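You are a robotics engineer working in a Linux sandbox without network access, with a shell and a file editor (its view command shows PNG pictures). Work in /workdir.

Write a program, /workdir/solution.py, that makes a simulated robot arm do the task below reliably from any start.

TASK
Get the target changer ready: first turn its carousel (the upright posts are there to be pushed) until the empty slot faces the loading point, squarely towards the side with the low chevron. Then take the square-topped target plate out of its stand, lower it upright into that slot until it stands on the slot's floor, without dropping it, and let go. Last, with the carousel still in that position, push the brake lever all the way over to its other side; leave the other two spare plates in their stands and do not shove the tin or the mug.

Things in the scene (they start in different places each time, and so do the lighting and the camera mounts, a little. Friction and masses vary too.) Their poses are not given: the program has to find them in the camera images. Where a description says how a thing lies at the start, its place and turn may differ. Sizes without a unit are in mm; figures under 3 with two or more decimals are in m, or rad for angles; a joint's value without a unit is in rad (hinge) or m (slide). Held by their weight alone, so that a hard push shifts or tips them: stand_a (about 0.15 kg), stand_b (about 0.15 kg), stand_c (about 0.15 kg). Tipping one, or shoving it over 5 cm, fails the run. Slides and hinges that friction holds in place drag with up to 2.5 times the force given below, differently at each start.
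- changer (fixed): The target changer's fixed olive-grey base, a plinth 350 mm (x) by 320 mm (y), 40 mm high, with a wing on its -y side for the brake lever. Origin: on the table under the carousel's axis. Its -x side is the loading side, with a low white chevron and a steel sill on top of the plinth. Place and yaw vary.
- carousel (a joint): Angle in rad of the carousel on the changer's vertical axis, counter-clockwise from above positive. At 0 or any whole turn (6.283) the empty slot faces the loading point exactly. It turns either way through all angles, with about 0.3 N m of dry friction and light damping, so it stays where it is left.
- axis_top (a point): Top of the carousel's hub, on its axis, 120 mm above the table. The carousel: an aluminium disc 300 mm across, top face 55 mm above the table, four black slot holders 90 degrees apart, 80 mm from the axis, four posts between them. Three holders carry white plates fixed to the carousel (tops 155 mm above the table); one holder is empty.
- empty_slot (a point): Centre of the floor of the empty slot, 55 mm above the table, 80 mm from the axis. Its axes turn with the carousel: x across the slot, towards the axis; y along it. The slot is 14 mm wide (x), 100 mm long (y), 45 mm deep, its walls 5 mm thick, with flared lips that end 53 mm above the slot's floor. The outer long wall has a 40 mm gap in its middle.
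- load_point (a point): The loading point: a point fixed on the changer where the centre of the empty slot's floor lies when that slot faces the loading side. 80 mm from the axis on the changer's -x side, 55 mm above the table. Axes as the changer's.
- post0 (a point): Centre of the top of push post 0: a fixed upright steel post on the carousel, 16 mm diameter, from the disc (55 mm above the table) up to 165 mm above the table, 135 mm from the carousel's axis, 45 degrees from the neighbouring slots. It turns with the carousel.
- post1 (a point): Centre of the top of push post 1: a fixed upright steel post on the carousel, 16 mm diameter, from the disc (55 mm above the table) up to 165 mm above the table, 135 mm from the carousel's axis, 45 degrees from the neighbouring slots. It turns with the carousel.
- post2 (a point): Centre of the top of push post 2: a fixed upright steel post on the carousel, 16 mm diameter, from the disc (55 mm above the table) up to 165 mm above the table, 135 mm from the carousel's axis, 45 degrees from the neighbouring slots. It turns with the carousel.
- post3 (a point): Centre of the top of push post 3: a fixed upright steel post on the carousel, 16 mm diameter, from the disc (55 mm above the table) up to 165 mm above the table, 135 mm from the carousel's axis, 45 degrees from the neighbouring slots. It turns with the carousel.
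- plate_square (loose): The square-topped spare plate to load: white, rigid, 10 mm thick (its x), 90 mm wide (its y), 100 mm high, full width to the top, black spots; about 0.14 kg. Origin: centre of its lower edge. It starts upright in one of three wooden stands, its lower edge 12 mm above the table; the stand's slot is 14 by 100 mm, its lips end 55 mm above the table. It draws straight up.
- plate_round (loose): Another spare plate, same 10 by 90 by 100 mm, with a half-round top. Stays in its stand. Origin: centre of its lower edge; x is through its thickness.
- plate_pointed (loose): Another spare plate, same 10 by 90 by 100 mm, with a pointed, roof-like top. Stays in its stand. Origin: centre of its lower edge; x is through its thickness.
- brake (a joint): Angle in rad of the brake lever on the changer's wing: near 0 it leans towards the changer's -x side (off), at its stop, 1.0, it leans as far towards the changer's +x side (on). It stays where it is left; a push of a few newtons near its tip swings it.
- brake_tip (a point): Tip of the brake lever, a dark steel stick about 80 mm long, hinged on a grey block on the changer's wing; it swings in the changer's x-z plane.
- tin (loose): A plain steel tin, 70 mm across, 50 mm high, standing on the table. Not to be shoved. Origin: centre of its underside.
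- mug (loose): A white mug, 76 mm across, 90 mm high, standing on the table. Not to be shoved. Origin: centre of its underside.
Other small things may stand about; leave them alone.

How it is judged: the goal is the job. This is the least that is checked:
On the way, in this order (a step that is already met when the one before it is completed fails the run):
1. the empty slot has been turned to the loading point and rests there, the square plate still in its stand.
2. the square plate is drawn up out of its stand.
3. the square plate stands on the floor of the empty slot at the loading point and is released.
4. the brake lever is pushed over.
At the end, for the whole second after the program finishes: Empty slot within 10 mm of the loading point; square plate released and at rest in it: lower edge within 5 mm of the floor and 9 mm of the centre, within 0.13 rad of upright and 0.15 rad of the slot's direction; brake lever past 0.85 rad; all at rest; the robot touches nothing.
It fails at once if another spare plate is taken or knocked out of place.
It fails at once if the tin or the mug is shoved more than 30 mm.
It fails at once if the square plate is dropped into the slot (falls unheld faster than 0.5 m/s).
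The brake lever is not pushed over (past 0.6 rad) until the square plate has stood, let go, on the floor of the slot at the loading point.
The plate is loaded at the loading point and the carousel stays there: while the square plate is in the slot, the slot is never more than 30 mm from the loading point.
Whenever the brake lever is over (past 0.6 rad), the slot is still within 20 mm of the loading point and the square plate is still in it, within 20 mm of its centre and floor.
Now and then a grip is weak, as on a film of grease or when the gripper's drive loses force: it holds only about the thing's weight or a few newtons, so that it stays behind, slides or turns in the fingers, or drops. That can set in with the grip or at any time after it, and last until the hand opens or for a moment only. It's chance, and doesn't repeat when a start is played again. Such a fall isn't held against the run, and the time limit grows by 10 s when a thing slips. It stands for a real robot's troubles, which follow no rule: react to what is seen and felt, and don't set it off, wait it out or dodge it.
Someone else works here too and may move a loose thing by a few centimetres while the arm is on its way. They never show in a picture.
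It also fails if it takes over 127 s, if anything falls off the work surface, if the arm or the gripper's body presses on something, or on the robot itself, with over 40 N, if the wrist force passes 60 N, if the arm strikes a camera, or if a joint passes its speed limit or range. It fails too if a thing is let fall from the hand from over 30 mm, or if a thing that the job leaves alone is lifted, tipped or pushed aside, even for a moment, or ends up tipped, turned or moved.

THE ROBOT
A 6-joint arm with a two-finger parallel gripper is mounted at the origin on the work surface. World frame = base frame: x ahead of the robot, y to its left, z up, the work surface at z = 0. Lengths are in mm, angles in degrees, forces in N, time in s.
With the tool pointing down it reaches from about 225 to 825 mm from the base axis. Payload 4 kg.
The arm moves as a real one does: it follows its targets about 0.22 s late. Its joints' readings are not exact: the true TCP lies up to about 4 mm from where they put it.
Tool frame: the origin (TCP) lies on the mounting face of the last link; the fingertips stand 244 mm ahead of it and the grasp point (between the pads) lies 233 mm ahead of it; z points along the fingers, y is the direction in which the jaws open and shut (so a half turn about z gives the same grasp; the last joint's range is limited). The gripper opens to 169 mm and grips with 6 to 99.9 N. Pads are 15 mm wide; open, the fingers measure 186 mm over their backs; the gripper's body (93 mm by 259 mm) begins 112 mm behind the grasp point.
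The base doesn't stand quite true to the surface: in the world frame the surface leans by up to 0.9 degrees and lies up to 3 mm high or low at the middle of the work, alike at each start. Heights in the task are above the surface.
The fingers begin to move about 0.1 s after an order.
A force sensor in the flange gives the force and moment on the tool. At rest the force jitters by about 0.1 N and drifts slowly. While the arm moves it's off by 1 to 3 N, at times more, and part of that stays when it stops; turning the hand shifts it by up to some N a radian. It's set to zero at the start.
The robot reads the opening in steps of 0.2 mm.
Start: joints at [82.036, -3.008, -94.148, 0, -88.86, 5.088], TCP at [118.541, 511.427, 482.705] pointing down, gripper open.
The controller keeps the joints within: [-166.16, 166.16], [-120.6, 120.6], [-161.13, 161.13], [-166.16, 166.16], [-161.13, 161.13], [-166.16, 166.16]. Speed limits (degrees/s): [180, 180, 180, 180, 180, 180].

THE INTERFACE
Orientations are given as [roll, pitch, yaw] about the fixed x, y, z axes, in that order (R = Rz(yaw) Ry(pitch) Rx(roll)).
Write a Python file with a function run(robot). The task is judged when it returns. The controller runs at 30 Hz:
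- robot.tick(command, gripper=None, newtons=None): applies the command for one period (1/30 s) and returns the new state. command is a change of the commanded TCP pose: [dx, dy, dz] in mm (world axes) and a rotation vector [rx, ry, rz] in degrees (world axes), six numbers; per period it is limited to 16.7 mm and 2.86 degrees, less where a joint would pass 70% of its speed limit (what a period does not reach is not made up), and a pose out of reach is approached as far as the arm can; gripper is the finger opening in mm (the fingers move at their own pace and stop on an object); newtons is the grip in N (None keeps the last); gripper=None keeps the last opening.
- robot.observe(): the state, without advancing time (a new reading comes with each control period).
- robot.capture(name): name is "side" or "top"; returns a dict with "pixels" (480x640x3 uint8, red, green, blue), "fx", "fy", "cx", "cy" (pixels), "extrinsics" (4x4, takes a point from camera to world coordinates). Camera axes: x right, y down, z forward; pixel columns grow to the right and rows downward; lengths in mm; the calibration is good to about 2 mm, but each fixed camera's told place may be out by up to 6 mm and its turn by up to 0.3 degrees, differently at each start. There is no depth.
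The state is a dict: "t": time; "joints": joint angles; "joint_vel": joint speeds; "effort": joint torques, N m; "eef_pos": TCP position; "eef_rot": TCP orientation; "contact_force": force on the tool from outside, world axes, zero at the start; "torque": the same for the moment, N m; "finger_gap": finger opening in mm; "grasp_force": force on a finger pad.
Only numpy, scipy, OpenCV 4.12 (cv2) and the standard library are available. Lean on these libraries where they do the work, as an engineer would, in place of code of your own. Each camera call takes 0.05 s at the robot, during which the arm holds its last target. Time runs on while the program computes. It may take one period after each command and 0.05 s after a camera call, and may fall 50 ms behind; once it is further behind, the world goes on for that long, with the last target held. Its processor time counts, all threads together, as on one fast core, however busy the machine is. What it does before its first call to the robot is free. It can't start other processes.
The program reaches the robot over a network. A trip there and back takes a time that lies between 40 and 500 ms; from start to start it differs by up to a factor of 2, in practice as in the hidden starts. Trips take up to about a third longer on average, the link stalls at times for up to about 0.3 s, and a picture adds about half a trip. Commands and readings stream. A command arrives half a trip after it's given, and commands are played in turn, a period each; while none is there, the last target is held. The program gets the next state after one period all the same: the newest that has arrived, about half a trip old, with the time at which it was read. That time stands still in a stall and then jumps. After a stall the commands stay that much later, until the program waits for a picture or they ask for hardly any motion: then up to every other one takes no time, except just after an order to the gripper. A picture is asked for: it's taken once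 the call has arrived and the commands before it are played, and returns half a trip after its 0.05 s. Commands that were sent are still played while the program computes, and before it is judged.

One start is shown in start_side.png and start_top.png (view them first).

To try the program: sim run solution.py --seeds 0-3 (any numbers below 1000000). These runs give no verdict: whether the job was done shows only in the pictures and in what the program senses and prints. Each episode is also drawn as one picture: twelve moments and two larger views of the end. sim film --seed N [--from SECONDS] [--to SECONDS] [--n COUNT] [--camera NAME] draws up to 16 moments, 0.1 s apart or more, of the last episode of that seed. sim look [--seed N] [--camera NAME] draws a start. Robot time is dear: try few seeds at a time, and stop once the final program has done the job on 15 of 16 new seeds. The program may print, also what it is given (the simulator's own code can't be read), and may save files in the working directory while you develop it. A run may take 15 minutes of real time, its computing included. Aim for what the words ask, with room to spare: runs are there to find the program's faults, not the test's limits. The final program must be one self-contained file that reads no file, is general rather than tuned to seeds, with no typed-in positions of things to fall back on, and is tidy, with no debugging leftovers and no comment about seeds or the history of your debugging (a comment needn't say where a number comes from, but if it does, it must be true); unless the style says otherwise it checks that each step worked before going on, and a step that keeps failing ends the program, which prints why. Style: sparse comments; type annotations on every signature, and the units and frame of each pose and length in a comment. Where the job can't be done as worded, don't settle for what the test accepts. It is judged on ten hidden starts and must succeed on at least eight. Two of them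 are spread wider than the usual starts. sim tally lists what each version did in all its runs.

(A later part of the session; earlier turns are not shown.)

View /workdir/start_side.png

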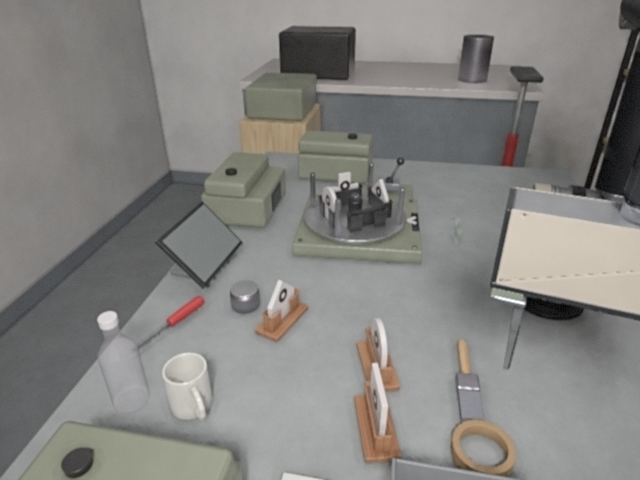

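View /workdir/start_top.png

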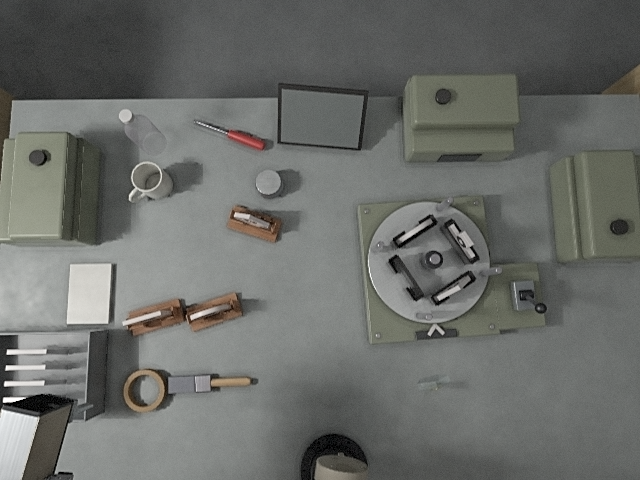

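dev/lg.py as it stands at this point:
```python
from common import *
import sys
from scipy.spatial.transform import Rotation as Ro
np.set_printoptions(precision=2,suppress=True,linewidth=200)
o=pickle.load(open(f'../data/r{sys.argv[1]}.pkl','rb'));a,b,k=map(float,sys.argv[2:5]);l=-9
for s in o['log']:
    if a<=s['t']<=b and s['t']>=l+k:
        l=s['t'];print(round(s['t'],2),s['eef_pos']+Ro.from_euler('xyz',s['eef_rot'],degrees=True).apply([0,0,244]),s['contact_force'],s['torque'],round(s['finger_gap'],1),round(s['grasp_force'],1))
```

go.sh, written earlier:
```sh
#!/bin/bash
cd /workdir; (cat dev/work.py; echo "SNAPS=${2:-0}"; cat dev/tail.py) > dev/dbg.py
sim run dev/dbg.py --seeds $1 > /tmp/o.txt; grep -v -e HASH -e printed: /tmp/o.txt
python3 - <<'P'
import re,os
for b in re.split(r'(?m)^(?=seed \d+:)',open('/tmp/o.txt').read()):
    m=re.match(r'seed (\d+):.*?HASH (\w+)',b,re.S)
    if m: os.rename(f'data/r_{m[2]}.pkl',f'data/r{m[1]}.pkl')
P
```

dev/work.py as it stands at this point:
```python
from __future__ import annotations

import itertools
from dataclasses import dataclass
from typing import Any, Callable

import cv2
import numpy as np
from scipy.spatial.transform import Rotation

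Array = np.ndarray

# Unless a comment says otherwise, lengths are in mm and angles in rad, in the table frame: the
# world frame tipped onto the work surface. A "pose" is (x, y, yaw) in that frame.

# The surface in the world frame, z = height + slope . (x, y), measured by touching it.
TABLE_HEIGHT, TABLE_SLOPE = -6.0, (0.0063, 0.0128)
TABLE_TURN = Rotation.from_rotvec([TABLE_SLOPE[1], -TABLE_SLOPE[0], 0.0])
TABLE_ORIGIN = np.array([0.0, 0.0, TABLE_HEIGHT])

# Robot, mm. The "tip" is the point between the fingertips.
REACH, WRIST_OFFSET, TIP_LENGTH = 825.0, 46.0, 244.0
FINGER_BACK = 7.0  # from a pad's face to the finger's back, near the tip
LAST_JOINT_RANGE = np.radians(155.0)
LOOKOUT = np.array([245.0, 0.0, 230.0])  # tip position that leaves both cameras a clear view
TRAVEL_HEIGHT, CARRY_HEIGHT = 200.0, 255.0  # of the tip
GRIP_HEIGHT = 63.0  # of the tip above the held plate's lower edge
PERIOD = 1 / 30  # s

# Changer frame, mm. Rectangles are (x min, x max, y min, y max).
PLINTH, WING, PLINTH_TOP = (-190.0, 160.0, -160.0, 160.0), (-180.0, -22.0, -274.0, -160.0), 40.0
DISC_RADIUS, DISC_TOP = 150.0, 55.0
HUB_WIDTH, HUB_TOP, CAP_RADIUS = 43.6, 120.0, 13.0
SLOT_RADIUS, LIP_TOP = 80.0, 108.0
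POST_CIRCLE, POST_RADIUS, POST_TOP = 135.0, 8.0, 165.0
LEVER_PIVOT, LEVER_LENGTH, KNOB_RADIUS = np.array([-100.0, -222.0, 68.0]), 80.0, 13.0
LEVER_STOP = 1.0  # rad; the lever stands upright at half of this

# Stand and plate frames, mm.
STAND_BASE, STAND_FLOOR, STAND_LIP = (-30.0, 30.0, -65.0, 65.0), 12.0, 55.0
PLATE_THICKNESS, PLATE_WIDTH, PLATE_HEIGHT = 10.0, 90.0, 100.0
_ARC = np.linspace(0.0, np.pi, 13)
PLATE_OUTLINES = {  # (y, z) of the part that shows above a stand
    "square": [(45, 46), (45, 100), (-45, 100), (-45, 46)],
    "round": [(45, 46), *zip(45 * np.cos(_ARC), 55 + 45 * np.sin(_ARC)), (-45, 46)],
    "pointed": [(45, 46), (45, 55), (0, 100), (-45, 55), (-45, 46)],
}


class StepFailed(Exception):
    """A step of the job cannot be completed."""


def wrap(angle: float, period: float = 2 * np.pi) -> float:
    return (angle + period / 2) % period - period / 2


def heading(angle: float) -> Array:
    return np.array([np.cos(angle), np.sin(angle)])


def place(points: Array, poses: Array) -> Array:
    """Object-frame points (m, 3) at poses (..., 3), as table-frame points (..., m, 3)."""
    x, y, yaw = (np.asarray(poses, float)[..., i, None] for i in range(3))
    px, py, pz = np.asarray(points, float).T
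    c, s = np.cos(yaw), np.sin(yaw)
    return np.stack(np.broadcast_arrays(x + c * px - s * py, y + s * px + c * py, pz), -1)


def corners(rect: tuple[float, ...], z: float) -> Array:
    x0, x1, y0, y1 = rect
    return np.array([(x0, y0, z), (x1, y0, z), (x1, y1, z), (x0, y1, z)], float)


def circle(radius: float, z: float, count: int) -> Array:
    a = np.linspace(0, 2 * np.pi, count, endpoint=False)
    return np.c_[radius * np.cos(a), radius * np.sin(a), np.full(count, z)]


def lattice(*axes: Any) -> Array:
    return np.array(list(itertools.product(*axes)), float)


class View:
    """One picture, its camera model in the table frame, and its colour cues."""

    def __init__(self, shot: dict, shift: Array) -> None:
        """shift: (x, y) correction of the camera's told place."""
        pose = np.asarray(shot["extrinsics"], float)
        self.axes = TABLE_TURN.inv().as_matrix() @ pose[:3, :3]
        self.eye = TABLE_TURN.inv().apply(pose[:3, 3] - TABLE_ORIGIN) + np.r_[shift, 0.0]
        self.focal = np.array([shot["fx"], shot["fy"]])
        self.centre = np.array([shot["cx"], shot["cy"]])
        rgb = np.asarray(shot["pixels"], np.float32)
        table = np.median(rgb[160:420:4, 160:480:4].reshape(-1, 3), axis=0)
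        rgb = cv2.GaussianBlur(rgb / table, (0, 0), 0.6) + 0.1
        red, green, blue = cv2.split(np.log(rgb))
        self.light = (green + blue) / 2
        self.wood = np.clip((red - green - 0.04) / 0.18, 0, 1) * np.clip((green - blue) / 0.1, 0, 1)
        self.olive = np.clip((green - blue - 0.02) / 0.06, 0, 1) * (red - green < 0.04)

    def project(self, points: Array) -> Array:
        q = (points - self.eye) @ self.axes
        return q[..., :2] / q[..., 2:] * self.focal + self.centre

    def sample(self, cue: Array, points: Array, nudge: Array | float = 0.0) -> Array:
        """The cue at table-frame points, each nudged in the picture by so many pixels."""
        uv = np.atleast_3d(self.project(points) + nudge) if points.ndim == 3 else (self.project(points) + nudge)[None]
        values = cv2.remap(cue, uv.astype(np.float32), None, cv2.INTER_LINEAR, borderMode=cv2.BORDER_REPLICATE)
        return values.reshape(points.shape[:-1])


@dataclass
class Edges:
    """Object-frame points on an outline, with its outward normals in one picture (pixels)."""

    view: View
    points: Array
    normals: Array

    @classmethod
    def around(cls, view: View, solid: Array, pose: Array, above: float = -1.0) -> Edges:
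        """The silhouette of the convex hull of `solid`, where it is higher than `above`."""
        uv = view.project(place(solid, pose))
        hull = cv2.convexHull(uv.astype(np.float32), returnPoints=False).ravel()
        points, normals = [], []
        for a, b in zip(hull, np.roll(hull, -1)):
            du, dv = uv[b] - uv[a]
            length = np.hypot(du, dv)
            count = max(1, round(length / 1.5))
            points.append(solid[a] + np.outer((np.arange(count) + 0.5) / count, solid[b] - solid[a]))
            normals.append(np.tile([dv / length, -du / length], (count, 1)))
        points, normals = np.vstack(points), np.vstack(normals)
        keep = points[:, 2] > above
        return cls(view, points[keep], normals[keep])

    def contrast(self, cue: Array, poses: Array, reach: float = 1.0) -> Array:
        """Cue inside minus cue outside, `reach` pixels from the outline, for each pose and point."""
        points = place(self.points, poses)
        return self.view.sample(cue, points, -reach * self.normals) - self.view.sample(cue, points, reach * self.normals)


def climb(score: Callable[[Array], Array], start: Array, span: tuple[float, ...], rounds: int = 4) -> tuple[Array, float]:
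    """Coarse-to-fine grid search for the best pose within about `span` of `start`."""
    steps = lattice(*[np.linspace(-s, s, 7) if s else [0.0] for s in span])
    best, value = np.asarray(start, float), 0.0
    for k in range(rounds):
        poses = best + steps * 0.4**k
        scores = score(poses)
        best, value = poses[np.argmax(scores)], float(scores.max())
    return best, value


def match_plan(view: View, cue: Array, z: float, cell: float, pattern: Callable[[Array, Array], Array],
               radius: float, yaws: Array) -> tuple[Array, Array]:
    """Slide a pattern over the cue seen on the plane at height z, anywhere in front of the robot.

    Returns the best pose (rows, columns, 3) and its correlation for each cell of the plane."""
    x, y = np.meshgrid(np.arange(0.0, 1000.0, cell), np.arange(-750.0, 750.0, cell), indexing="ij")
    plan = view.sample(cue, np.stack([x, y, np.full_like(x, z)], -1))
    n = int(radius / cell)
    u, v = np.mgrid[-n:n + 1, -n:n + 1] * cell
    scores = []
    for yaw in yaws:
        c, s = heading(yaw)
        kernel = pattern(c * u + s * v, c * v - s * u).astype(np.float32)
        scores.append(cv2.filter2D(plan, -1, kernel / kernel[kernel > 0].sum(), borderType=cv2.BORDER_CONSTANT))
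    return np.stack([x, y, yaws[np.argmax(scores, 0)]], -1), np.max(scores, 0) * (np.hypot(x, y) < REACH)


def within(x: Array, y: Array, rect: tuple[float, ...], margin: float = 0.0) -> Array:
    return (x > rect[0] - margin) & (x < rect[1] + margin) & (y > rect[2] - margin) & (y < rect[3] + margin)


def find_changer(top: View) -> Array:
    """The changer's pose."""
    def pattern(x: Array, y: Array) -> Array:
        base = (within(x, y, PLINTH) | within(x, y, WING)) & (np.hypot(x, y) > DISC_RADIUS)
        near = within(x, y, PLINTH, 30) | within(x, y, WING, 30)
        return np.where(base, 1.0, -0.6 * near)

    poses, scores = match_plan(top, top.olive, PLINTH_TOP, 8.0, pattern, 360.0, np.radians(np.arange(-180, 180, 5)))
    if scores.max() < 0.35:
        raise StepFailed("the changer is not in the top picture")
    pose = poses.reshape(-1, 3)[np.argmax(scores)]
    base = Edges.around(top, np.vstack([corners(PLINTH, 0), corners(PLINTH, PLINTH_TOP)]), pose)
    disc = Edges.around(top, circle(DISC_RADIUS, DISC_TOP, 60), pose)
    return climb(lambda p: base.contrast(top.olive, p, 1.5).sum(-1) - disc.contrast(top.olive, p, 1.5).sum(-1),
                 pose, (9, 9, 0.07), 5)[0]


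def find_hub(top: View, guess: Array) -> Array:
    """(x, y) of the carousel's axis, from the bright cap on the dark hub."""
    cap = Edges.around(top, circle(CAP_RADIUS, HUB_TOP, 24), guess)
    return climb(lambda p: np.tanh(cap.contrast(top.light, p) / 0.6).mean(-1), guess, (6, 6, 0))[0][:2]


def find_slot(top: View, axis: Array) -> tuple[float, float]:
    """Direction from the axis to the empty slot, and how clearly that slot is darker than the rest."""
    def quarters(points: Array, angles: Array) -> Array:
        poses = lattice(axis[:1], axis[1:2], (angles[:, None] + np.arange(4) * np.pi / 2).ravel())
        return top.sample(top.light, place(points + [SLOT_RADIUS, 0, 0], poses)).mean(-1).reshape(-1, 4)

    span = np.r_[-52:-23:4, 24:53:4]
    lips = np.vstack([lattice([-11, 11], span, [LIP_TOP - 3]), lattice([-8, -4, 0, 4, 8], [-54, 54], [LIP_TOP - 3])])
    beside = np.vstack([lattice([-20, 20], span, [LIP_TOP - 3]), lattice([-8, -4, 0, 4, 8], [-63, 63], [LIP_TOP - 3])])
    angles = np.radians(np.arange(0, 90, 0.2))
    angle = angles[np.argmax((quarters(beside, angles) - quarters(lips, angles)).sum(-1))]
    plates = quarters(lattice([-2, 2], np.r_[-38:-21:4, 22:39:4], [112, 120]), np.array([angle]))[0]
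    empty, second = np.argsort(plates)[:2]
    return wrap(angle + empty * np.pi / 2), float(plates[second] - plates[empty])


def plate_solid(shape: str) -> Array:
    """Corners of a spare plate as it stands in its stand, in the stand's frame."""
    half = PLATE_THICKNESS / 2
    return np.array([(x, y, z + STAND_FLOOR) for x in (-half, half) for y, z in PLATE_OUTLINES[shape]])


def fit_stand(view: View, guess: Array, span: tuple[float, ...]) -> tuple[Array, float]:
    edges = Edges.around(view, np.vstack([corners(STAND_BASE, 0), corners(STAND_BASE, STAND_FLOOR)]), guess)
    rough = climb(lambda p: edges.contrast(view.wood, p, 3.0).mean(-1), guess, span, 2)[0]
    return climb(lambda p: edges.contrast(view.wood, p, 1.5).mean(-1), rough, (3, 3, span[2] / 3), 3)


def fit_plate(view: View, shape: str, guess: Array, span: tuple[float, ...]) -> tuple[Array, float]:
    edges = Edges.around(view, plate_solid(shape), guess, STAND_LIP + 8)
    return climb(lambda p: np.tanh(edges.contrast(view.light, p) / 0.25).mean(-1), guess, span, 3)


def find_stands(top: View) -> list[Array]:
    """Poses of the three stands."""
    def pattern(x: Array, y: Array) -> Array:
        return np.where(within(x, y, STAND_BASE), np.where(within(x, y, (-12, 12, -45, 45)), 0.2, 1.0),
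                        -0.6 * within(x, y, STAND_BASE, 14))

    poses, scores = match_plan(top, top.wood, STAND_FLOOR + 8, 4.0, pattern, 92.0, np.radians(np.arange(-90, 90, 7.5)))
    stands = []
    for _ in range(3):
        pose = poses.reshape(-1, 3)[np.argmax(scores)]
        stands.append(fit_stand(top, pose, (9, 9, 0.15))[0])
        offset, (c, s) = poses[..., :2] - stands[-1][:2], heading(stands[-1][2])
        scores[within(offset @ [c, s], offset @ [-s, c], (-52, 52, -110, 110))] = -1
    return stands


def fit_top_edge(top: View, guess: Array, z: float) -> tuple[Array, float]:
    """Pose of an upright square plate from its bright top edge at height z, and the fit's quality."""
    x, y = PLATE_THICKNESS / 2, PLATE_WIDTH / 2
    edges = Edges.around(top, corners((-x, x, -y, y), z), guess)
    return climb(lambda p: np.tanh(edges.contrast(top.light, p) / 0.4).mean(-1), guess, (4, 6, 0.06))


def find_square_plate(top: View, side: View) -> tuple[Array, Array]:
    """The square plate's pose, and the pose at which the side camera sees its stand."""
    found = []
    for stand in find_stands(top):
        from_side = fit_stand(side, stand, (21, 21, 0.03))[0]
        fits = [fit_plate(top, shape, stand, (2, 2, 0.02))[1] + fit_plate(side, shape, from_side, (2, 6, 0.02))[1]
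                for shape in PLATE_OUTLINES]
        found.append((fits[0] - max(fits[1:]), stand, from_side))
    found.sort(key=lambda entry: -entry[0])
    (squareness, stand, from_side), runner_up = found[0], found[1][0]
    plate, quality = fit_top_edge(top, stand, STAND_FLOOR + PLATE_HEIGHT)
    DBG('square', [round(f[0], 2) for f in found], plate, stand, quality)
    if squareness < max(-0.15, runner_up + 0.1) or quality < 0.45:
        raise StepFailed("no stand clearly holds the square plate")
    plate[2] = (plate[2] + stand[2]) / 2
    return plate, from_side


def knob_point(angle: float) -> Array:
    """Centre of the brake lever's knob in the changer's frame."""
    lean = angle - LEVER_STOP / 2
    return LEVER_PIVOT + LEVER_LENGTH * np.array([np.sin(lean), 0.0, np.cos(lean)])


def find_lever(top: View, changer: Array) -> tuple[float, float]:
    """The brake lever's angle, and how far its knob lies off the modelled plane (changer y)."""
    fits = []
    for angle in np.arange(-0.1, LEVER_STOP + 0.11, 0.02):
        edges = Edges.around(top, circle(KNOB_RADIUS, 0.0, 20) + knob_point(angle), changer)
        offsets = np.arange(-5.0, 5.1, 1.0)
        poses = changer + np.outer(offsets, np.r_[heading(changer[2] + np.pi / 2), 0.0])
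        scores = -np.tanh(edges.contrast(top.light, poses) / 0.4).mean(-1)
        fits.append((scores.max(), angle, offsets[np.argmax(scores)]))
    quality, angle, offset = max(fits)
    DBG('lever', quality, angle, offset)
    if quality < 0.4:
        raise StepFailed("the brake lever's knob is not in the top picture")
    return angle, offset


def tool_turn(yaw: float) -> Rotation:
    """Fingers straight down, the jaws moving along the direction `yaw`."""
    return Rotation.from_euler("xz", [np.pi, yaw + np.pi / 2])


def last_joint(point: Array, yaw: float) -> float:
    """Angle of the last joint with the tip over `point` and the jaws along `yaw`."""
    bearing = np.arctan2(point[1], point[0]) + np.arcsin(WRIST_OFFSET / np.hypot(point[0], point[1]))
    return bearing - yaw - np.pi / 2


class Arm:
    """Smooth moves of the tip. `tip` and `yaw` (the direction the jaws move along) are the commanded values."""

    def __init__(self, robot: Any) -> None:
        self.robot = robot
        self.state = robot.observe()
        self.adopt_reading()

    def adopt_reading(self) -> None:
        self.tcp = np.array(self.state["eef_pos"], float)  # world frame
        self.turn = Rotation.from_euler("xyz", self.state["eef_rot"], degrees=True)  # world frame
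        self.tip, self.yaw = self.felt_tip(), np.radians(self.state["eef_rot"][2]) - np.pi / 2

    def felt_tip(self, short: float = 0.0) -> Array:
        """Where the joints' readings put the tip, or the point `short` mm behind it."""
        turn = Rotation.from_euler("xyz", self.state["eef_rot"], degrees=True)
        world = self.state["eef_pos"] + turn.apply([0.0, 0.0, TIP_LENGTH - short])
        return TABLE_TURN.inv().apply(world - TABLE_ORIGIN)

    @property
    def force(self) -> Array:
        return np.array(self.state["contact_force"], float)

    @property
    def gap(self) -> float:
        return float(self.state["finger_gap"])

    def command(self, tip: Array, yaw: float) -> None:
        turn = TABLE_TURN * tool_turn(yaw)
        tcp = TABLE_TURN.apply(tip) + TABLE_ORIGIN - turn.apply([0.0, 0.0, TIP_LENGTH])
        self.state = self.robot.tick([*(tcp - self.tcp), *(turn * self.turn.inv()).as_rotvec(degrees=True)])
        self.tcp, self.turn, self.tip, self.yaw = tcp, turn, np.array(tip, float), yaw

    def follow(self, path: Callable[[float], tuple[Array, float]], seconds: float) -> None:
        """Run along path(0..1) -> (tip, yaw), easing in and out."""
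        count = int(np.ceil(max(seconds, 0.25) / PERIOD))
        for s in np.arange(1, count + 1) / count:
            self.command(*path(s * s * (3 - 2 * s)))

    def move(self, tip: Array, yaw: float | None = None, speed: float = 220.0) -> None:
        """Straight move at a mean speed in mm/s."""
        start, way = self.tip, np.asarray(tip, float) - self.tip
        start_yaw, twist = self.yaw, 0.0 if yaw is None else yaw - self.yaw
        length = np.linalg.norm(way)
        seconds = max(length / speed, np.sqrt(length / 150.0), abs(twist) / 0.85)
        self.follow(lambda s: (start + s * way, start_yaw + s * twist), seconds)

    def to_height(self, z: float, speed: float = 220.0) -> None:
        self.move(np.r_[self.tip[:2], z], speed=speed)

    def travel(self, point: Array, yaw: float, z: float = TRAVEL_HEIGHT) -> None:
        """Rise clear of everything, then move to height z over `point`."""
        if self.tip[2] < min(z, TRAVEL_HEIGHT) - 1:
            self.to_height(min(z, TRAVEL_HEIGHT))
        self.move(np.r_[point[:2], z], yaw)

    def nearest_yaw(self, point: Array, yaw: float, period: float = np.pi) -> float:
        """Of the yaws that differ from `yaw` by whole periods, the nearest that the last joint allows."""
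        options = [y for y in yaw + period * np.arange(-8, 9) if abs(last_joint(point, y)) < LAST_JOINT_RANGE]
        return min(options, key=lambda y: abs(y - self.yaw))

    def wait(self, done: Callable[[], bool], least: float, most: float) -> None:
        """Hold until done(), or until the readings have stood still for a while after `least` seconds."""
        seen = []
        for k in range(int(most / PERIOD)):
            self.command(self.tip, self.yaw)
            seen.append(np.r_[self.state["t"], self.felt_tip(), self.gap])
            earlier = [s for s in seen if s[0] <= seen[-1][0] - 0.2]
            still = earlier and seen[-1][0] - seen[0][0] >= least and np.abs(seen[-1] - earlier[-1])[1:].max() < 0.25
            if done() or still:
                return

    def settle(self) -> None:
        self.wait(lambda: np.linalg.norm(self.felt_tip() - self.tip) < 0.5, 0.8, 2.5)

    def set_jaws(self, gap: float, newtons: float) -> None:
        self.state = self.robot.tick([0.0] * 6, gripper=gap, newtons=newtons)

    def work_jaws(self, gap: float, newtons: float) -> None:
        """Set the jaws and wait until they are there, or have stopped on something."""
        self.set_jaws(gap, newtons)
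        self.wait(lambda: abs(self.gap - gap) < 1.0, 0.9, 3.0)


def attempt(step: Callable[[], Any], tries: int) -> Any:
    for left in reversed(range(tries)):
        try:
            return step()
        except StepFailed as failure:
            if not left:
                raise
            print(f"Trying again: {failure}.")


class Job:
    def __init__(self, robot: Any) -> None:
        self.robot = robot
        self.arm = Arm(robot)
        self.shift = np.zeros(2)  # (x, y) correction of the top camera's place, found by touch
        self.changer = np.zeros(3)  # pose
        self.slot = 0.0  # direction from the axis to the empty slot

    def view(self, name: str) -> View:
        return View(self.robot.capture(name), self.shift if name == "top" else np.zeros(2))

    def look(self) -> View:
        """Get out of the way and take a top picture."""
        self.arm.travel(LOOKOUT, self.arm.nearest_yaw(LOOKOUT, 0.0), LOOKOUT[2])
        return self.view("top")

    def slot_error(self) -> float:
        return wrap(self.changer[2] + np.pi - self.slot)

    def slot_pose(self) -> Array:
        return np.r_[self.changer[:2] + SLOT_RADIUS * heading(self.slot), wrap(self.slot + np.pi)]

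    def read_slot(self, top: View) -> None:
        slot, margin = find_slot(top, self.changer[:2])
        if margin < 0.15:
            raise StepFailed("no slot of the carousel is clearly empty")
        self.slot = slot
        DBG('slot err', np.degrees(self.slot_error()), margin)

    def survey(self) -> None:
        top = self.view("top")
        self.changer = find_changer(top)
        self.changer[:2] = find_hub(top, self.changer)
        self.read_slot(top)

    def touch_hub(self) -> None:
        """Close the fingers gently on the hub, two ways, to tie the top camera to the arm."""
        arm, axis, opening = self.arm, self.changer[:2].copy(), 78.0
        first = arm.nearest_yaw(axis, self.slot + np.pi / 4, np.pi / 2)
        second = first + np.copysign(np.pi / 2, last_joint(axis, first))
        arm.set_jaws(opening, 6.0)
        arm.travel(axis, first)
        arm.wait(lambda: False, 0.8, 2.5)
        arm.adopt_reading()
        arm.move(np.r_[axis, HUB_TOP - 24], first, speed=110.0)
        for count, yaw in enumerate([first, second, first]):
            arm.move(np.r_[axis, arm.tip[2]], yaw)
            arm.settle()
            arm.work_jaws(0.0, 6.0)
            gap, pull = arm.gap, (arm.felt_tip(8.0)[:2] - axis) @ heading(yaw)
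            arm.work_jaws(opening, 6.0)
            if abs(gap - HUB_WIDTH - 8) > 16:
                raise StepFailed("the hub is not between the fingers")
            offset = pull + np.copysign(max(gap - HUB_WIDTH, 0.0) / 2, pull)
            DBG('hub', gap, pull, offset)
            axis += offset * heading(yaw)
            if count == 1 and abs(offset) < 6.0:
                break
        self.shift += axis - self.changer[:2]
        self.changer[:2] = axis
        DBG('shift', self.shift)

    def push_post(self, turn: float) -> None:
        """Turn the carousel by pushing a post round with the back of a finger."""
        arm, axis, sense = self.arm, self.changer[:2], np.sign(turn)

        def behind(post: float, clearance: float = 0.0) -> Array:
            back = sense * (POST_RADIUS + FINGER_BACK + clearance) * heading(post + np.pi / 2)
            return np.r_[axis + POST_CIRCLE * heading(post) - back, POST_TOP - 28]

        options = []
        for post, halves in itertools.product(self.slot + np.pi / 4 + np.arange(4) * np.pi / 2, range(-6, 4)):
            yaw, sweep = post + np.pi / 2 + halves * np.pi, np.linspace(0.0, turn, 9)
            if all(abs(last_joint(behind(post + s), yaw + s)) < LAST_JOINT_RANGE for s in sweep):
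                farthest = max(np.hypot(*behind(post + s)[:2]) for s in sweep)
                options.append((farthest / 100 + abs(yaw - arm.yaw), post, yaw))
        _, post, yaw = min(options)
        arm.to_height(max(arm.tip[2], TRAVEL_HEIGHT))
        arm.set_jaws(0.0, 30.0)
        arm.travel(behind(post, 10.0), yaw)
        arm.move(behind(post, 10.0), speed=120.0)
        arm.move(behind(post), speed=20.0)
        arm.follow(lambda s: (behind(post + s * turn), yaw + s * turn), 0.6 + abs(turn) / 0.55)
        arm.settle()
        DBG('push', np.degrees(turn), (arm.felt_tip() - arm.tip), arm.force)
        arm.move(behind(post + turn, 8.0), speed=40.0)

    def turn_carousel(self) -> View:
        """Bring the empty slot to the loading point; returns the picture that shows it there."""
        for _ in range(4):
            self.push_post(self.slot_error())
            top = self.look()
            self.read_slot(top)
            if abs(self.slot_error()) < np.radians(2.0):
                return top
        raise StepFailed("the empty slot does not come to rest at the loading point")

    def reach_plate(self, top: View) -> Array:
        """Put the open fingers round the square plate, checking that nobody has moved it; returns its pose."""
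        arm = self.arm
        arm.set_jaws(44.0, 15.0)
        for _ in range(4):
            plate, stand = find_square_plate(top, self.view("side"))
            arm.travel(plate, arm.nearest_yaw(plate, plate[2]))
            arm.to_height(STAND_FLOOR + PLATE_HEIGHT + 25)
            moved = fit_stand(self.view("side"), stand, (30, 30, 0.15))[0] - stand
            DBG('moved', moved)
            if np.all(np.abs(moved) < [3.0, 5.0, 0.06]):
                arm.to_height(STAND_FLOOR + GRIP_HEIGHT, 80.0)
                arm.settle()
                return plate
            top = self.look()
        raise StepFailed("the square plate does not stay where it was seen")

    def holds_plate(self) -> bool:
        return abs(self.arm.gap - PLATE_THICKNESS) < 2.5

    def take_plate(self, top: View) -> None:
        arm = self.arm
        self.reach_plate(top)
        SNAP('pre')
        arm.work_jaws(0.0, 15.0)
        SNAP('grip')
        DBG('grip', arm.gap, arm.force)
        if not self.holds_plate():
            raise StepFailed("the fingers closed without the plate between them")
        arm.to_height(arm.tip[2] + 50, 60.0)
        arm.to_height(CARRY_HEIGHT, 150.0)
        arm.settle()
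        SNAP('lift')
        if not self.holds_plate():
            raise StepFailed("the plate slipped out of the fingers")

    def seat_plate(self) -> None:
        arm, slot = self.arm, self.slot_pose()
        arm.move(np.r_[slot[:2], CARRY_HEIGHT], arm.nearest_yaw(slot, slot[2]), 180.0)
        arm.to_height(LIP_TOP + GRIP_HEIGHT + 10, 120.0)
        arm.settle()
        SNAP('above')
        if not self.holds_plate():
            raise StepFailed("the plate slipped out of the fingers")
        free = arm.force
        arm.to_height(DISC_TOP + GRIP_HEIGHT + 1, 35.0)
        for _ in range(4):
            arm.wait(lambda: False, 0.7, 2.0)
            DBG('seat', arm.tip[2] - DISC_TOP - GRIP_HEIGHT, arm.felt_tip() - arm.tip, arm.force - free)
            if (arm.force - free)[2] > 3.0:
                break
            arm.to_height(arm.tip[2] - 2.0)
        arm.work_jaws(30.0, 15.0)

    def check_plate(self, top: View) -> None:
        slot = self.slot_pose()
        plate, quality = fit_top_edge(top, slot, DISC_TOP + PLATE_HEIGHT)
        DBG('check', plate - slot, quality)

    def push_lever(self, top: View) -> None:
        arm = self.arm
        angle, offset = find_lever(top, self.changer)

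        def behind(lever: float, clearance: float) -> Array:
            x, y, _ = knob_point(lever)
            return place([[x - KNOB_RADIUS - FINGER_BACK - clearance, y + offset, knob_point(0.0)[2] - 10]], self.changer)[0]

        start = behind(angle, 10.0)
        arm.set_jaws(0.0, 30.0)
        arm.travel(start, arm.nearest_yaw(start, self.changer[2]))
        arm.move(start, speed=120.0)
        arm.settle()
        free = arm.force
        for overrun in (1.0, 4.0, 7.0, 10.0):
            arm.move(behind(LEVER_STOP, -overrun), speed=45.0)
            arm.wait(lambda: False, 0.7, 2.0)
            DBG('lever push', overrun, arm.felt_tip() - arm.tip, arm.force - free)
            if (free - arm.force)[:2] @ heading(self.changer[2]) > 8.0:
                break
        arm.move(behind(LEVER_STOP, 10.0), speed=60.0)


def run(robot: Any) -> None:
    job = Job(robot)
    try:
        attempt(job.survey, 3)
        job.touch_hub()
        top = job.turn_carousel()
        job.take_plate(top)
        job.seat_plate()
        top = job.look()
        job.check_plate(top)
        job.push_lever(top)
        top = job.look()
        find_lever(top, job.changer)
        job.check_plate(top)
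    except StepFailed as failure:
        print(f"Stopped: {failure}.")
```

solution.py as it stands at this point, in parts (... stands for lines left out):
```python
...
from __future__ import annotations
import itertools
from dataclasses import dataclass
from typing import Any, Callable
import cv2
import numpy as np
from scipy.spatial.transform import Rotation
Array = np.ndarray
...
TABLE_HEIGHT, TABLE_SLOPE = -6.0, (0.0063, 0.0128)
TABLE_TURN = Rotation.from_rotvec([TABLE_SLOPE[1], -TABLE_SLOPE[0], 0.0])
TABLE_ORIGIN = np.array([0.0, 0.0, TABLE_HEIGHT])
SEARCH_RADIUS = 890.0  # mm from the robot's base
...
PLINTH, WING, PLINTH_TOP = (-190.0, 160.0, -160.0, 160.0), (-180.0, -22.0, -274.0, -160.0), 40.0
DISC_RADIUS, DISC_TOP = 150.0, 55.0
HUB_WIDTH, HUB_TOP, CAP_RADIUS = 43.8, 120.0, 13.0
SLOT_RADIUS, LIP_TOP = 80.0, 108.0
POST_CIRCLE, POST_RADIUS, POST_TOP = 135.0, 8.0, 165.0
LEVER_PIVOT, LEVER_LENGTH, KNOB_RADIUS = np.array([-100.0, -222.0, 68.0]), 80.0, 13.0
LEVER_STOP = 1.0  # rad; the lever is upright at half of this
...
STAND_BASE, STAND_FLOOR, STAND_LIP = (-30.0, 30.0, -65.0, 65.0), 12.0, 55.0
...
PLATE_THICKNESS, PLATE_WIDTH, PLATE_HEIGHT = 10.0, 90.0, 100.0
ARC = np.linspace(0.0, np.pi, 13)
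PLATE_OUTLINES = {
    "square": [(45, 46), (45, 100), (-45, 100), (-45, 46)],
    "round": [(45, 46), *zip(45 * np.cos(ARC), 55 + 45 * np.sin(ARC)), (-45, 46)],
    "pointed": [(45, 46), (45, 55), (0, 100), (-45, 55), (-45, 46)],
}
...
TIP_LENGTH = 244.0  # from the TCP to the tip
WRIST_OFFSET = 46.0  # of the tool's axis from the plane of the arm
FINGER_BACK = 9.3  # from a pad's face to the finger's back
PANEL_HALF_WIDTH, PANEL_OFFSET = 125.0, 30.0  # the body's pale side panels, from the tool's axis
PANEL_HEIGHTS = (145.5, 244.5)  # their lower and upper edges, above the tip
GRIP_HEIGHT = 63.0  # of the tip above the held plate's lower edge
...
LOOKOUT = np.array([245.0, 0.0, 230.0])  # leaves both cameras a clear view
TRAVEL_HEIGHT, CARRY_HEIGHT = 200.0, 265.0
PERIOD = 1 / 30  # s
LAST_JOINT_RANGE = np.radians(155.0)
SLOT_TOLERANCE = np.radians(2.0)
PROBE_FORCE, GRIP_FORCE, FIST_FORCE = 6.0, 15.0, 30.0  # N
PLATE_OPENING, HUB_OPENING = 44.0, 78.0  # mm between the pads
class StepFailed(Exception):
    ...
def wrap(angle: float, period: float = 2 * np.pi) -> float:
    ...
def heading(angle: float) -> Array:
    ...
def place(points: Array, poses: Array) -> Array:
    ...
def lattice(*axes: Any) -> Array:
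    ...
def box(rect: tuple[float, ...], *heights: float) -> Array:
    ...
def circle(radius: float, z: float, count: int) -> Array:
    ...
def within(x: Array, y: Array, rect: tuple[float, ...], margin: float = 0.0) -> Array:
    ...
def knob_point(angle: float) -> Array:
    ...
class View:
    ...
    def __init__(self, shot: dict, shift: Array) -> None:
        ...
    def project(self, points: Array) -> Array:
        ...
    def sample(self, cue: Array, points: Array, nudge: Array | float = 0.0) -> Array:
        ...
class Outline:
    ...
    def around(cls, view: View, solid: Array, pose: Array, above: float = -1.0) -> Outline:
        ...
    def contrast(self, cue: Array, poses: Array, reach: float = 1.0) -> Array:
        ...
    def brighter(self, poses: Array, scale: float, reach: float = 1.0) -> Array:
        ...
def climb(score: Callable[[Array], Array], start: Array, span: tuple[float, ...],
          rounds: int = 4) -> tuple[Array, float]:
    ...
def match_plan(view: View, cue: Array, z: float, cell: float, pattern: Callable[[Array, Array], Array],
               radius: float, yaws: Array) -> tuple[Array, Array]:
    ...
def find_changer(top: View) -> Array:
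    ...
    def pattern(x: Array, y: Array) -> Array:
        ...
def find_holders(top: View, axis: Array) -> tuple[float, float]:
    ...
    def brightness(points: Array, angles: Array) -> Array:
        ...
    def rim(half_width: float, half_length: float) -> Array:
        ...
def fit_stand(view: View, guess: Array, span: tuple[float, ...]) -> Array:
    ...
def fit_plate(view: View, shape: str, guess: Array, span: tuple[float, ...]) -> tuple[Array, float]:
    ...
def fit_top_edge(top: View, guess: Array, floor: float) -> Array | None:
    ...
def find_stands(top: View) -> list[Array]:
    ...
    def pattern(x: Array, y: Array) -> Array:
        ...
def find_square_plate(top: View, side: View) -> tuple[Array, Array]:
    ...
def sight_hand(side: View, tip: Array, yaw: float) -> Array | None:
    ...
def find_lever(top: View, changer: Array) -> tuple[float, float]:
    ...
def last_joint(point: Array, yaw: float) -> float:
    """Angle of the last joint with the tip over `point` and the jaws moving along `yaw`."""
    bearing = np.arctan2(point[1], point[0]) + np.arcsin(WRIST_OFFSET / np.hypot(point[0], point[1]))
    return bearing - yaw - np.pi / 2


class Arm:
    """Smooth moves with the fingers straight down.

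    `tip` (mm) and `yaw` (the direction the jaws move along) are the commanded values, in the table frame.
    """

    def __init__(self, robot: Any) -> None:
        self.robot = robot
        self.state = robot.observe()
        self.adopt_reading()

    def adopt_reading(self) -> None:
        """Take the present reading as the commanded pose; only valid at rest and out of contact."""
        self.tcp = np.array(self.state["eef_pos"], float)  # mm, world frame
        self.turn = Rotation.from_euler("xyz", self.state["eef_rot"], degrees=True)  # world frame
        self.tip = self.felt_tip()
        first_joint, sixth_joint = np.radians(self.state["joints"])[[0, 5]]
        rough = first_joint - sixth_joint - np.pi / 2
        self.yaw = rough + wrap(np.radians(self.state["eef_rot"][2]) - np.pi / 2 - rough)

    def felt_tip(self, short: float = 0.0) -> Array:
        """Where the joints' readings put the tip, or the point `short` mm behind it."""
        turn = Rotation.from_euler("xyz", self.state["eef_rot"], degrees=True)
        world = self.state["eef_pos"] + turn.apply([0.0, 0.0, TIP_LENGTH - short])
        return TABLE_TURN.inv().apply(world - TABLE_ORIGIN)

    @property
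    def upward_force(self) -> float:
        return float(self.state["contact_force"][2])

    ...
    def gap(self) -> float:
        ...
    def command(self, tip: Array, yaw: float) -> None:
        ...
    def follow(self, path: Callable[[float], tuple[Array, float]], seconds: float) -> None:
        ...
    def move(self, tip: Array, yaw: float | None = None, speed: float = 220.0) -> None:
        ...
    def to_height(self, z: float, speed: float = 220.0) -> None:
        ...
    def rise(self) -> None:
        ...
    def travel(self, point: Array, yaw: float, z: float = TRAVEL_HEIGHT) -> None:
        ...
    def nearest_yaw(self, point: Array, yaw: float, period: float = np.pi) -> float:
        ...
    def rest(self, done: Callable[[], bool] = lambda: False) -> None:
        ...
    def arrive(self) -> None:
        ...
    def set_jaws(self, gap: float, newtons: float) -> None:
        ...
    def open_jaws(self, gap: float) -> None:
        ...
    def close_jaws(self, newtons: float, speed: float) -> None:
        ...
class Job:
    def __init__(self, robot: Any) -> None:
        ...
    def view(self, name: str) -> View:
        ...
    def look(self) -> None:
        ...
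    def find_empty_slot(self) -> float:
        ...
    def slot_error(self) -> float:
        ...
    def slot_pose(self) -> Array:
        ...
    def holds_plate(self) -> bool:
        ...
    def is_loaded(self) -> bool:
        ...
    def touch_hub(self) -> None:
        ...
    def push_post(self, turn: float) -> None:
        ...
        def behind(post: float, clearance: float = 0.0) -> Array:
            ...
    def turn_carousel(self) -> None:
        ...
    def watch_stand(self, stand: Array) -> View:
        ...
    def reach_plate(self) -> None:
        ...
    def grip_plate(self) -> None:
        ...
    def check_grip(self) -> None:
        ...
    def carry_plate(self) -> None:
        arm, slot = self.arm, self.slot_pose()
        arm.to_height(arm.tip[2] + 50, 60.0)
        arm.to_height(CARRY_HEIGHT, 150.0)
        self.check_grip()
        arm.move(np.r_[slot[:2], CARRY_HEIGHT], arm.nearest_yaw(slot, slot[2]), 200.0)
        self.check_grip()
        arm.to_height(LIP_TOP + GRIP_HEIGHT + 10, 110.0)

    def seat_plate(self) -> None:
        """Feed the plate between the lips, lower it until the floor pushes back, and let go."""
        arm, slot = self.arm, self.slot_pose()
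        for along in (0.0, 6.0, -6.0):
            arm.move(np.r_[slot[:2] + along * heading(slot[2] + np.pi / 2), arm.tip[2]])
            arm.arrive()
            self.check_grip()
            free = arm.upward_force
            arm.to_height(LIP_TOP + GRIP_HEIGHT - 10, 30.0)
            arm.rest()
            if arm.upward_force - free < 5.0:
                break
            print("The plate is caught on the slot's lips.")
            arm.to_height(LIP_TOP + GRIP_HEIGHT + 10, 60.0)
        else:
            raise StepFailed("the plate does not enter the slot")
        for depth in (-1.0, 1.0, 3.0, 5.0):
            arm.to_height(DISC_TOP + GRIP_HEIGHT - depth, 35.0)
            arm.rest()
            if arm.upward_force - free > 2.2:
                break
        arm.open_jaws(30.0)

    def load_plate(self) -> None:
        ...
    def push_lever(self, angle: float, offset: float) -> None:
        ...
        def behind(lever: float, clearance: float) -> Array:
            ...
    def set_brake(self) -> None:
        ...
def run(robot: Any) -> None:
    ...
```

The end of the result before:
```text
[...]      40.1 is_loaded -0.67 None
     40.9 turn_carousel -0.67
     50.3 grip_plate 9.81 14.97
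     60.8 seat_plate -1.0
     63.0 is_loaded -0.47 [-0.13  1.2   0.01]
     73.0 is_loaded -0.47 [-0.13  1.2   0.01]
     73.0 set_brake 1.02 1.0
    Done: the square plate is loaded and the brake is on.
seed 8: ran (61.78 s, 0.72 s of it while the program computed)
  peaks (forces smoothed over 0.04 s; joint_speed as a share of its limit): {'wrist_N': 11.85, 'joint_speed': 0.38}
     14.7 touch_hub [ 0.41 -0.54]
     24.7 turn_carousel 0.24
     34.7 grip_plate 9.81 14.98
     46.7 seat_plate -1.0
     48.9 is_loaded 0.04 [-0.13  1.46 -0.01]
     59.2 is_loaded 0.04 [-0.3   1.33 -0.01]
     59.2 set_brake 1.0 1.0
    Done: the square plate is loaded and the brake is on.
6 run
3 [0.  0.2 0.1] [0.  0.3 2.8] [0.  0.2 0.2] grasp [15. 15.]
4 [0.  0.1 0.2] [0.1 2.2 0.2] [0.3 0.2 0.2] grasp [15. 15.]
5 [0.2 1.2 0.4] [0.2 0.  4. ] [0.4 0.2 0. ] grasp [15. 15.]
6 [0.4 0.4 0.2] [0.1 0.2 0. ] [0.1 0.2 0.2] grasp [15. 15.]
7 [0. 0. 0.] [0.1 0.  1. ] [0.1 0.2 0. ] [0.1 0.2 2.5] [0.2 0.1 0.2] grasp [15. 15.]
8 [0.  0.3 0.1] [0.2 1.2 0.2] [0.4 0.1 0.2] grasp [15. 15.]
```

```bash
cd /workdir/dev; python3 - <<'E'
s=open('../solution.py').read()
s=s.replace("        arm.to_height(arm.tip[2] + 50, 60.0)\n","        arm.to_height(arm.tip[2] + 3, 7.0)\n        arm.to_height(arm.tip[2] + 47, 60.0)\n")
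open('../solution.py','w').write(s)
E
cat > inj.py <<'E'
_fs=find_square_plate;_n=[0]
def find_square_plate(t,s):
    p,q=_fs(t,s);_n[0]+=1
    d=np.array([22,-20,0]) if _n[0]==1 else 0
    return p+d,q+d
_sp=Job.seat_plate
def seat(self):
    f=self.slot_pose;p=f();p[:2]-=14*heading(p[2]+np.pi/2);self.slot_pose=lambda:p
    try:_sp(self)
    finally:self.slot_pose=f
Job.seat_plate=seat
E
./go.sh 12-13 dev/inj.py; python3 lg.py 12 53 64 .3
```

```text
seed 12: ran (69.49 s, 0.95 s of it while the program computed)
  peaks (forces smoothed over 0.04 s; joint_speed as a share of its limit): {'wrist_N': 18.84, 'joint_speed': 0.47}
     20.4 touch_hub [ 1.04 -6.83]
     31.0 turn_carousel -0.45
    Looking again: the square plate has been moved.
     39.9 is_loaded -0.45 None
     41.1 turn_carousel -0.45
     52.3 grip_plate 9.81 14.95
    The plate is caught on the slot's lips.
    The plate is caught on the slot's lips.
    The plate is caught on the slot's lips.
    Stopped: the plate does not enter the slot.
seed 13: ran (63.53 s, 0.88 s of it while the program computed)
  peaks (forces smoothed over 0.04 s; joint_speed as a share of its limit): {'wrist_N': 17.25, 'joint_speed': 0.4}
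     15.6 touch_hub [-3.87 -5.59]
     25.7 turn_carousel 1.77
    Looking again: the square plate has been moved.
     34.5 is_loaded 1.77 None
     35.6 turn_carousel 1.77
     46.5 grip_plate 9.81 14.96
    The plate is caught on the slot's lips.
    The plate is caught on the slot's lips.
    The plate is caught on the slot's lips.
    Stopped: the plate does not enter the slot.
seed 12 drawn, picture: /workdir/pics/film_46_12.png
seed 13 drawn, picture: /workdir/pics/film_46_13.png
2 run
53.02 [539.76 134.12  73.99] [2.27 1.27 0.3 ] [-0.11  0.1   0.07] 9.8 15.0
53.35 [538.57 133.73  74.  ] [2.52 1.28 0.16] [-0.04  0.02  0.06] 9.8 15.0
53.65 [538.94 133.94  84.69] [ 1.59  0.91 -0.96] [-0.07  0.11  0.07] 9.8 15.0
53.95 [539.54 134.19 106.49] [ 2.31  1.38 -1.33] [-0.06  0.13  0.05] 9.8 15.0
54.25 [539.36 133.94 122.75] [ 2.39  1.22 -1.51] [-0.08  0.11  0.05] 9.8 15.0
54.55 [539.64 133.51 147.29] [ 3.25  1.14 -0.99] [-0.05  0.04  0.06] 9.8 15.0
54.92 [539.44 132.81 208.67] [ 1.62  1.4  -1.83] [-0.07  0.13  0.06] 9.8 15.0
55.33 [538.61 131.1  260.22] [ 2.15  2.35 -0.52] [-0.02  0.1   0.07] 9.8 15.0
55.69 [529.62  92.13 264.27] [ 2.64  2.75 -0.55] [-0.01  0.12  0.06] 9.8 15.0
55.99 [512.48  21.07 263.47] [ 2.09  1.6  -0.46] [-0.07  0.1   0.07] 9.8 15.0
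56.32 [489.85 -70.21 262.28] [ 2.83  1.13 -1.74] [-0.1   0.11  0.07] 9.8 15.0
56.62 [ 469.49 -146.71  261.46] [2.28 2.09 0.33] [-0.08  0.12  0.08] 9.8 15.0
56.92 [ 457.66 -184.63  259.34] [ 2.09  0.64 -0.46] [-0.17  0.13  0.08] 9.8 15.0
57.24 [ 459.74 -188.63  239.49] [ 2.12  1.21 -0.47] [-0.1   0.12  0.07] 9.8 15.0
57.56 [ 459.19 -187.5   193.12] [ 1.59  1.73 -0.96] [-0.1   0.1   0.08] 9.8 15.0
57.86 [ 458.86 -191.81  176.43] [ 1.97  1.29 -0.97] [-0.06  0.1   0.07] 9.8 15.0
58.16 [ 459.17 -201.3   174.29] [ 2.08  1.18 -0.82] [-0.14  0.1   0.08] 9.8 15.0
58.48 [ 460.24 -201.67  175.09] [ 1.92  1.84 -1.04] [-0.07  0.1   0.08] 9.8 15.0
58.8 [ 460.31 -201.86  175.2 ] [ 1.86  1.57 -1.44] [-0.09  0.1   0.06] 9.8 15.0
59.12 [ 460.25 -202.    175.2 ] [ 1.72  1.51 -1.25] [-0.1   0.1   0.07] 9.8 15.0
59.42 [ 460.79 -202.27  175.06] [ 1.87  1.23 -0.83] [-0.08  0.12  0.07] 9.8 15.0
59.72 [ 461.15 -202.41  168.28] [ 2.3   1.5  -1.08] [-0.08  0.12  0.07] 9.8 15.0
60.03 [ 460.17 -201.95  159.79] [ 1.88  5.59 11.16] [0.99 0.23 0.07] 9.8 15.0
60.38 [ 460.34 -201.96  158.77] [ 1.18  6.96 13.37] [1.26 0.28 0.07] 9.8 15.0
60.68 [ 460.35 -201.96  158.76] [ 1.19  6.97 13.36] [1.28 0.3  0.07] 9.8 15.0
61.01 [ 460.36 -201.96  158.77] [ 1.5   7.18 13.5 ] [1.28 0.3  0.07] 9.8 15.0
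61.33 [ 459.42 -201.83  161.27] [ 1.86  1.53 -1.6 ] [-0.08  0.12  0.06] 9.8 15.0
61.62 [ 459.76 -200.79  173.01] [ 2.11  0.92 -1.33] [-0.09  0.14  0.05] 9.8 15.0
61.99 [ 460.37 -196.73  176.12] [ 2.22  0.97 -1.11] [-0.06  0.12  0.06] 9.8 15.0
62.29 [ 460.22 -196.42  175.97] [ 2.04  0.98 -1.33] [-0.06  0.12  0.06] 9.8 15.0
62.6 [ 459.7  -196.24  175.41] [ 2.54  1.15 -1.  ] [-0.08  0.14  0.07] 9.8 15.0
62.92 [ 459.57 -196.18  175.26] [ 2.29  1.48 -1.01] [-0.09  0.11  0.07] 9.8 15.0
63.23 [ 459.13 -196.01  171.25] [ 2.57  1.1  -0.79] [-0.08  0.1   0.08] 9.8 15.0
63.55 [ 459.53 -195.96  159.07] [ 2.83  1.34 -0.79] [-0.08  0.11  0.07] 9.8 15.0
63.85 [ 459.72 -195.14  157.55] [1.78 4.96 9.34] [0.72 0.24 0.06] 9.8 15.0
```

```bash
cd /workdir/dev; python3 - <<'E'
s=open('../solution.py').read()
a=s.index("        for along in (0.0, 6.0, -6.0):");b=s.index("        else:\n            raise StepFailed(\"the plate does not enter")
s=s[:a]+'''        axes = np.array([heading(slot[2]), heading(slot[2] + np.pi / 2)])
        aim = slot[:2]
        for _ in range(5):
            arm.move(np.r_[aim, arm.tip[2]])
            arm.arrive()
            self.check_grip()
            free = arm.force
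            arm.to_height(LIP_TOP + GRIP_HEIGHT - 10, 30.0)
            arm.rest()
            push = arm.force - free
            if push[2] < 5.0:
                break
            print("The plate is caught on the slot's lips.")
            # The flared lips push towards the slot: step that way, in mm across and along it.
            aim = aim + np.clip(2.0 * axes @ push[:2], [-3.0, -7.0], [3.0, 7.0]) @ axes
            arm.to_height(LIP_TOP + GRIP_HEIGHT + 10, 60.0)
'''+s[b:]
s=s.replace("if arm.upward_force - free > 2.2:","if (arm.force - free)[2] > 2.2:")
s=s.replace('''    def upward_force(self) -> float:
        return float(self.state["contact_force"][2])''','''    def force(self) -> Array:
        """Force on the tool, N in the table frame."""
        return TABLE_TURN.inv().apply(np.array(self.state["contact_force"], float))''')
open('../solution.py','w').write(s)
t=open('inj.py').read();open('inj2.py','w').write(t[t.index('_sp='):])
E
./go.sh 12-13 dev/inj2.py
```

```text
seed 12: ran (76.79 s, 0.63 s of it while the program computed)
  peaks (forces smoothed over 0.04 s; joint_speed as a share of its limit): {'wrist_N': 14.5, 'joint_speed': 0.47}
     20.3 touch_hub [ 1.04 -6.82]
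     30.9 turn_carousel -0.45
     42.2 grip_plate 9.81 14.95
    The plate is caught on the slot's lips.
    The plate is caught on the slot's lips.
     60.9 seat_plate 1.0
     63.1 is_loaded -1.05 [ 1.01 -2.26  0.  ]
     73.9 is_loaded -1.05 [ 1.01 -2.13  0.  ]
     73.9 set_brake 0.98 3.0
    Done: the square plate is loaded and the brake is on.
seed 13: ran (70.49 s, 0.56 s of it while the program computed)
  peaks (forces smoothed over 0.04 s; joint_speed as a share of its limit): {'wrist_N': 13.9, 'joint_speed': 0.4}
     15.6 touch_hub [-3.9  -5.59]
     25.3 turn_carousel 0.37
     36.3 grip_plate 9.81 14.96
    The plate is caught on the slot's lips.
    The plate is caught on the slot's lips.
     55.0 seat_plate 1.0
     57.1 is_loaded -1.83 [-1.55 -0.48 -0.01]
     67.7 is_loaded -1.83 [-1.55 -0.48 -0.01]
     67.7 set_brake 1.0 1.0
    Done: the square plate is loaded and the brake is on.
seed 12 drawn, picture: /workdir/pics/film_48_12.png
seed 13 drawn, picture: /workdir/pics/film_48_13.png
2 run
```

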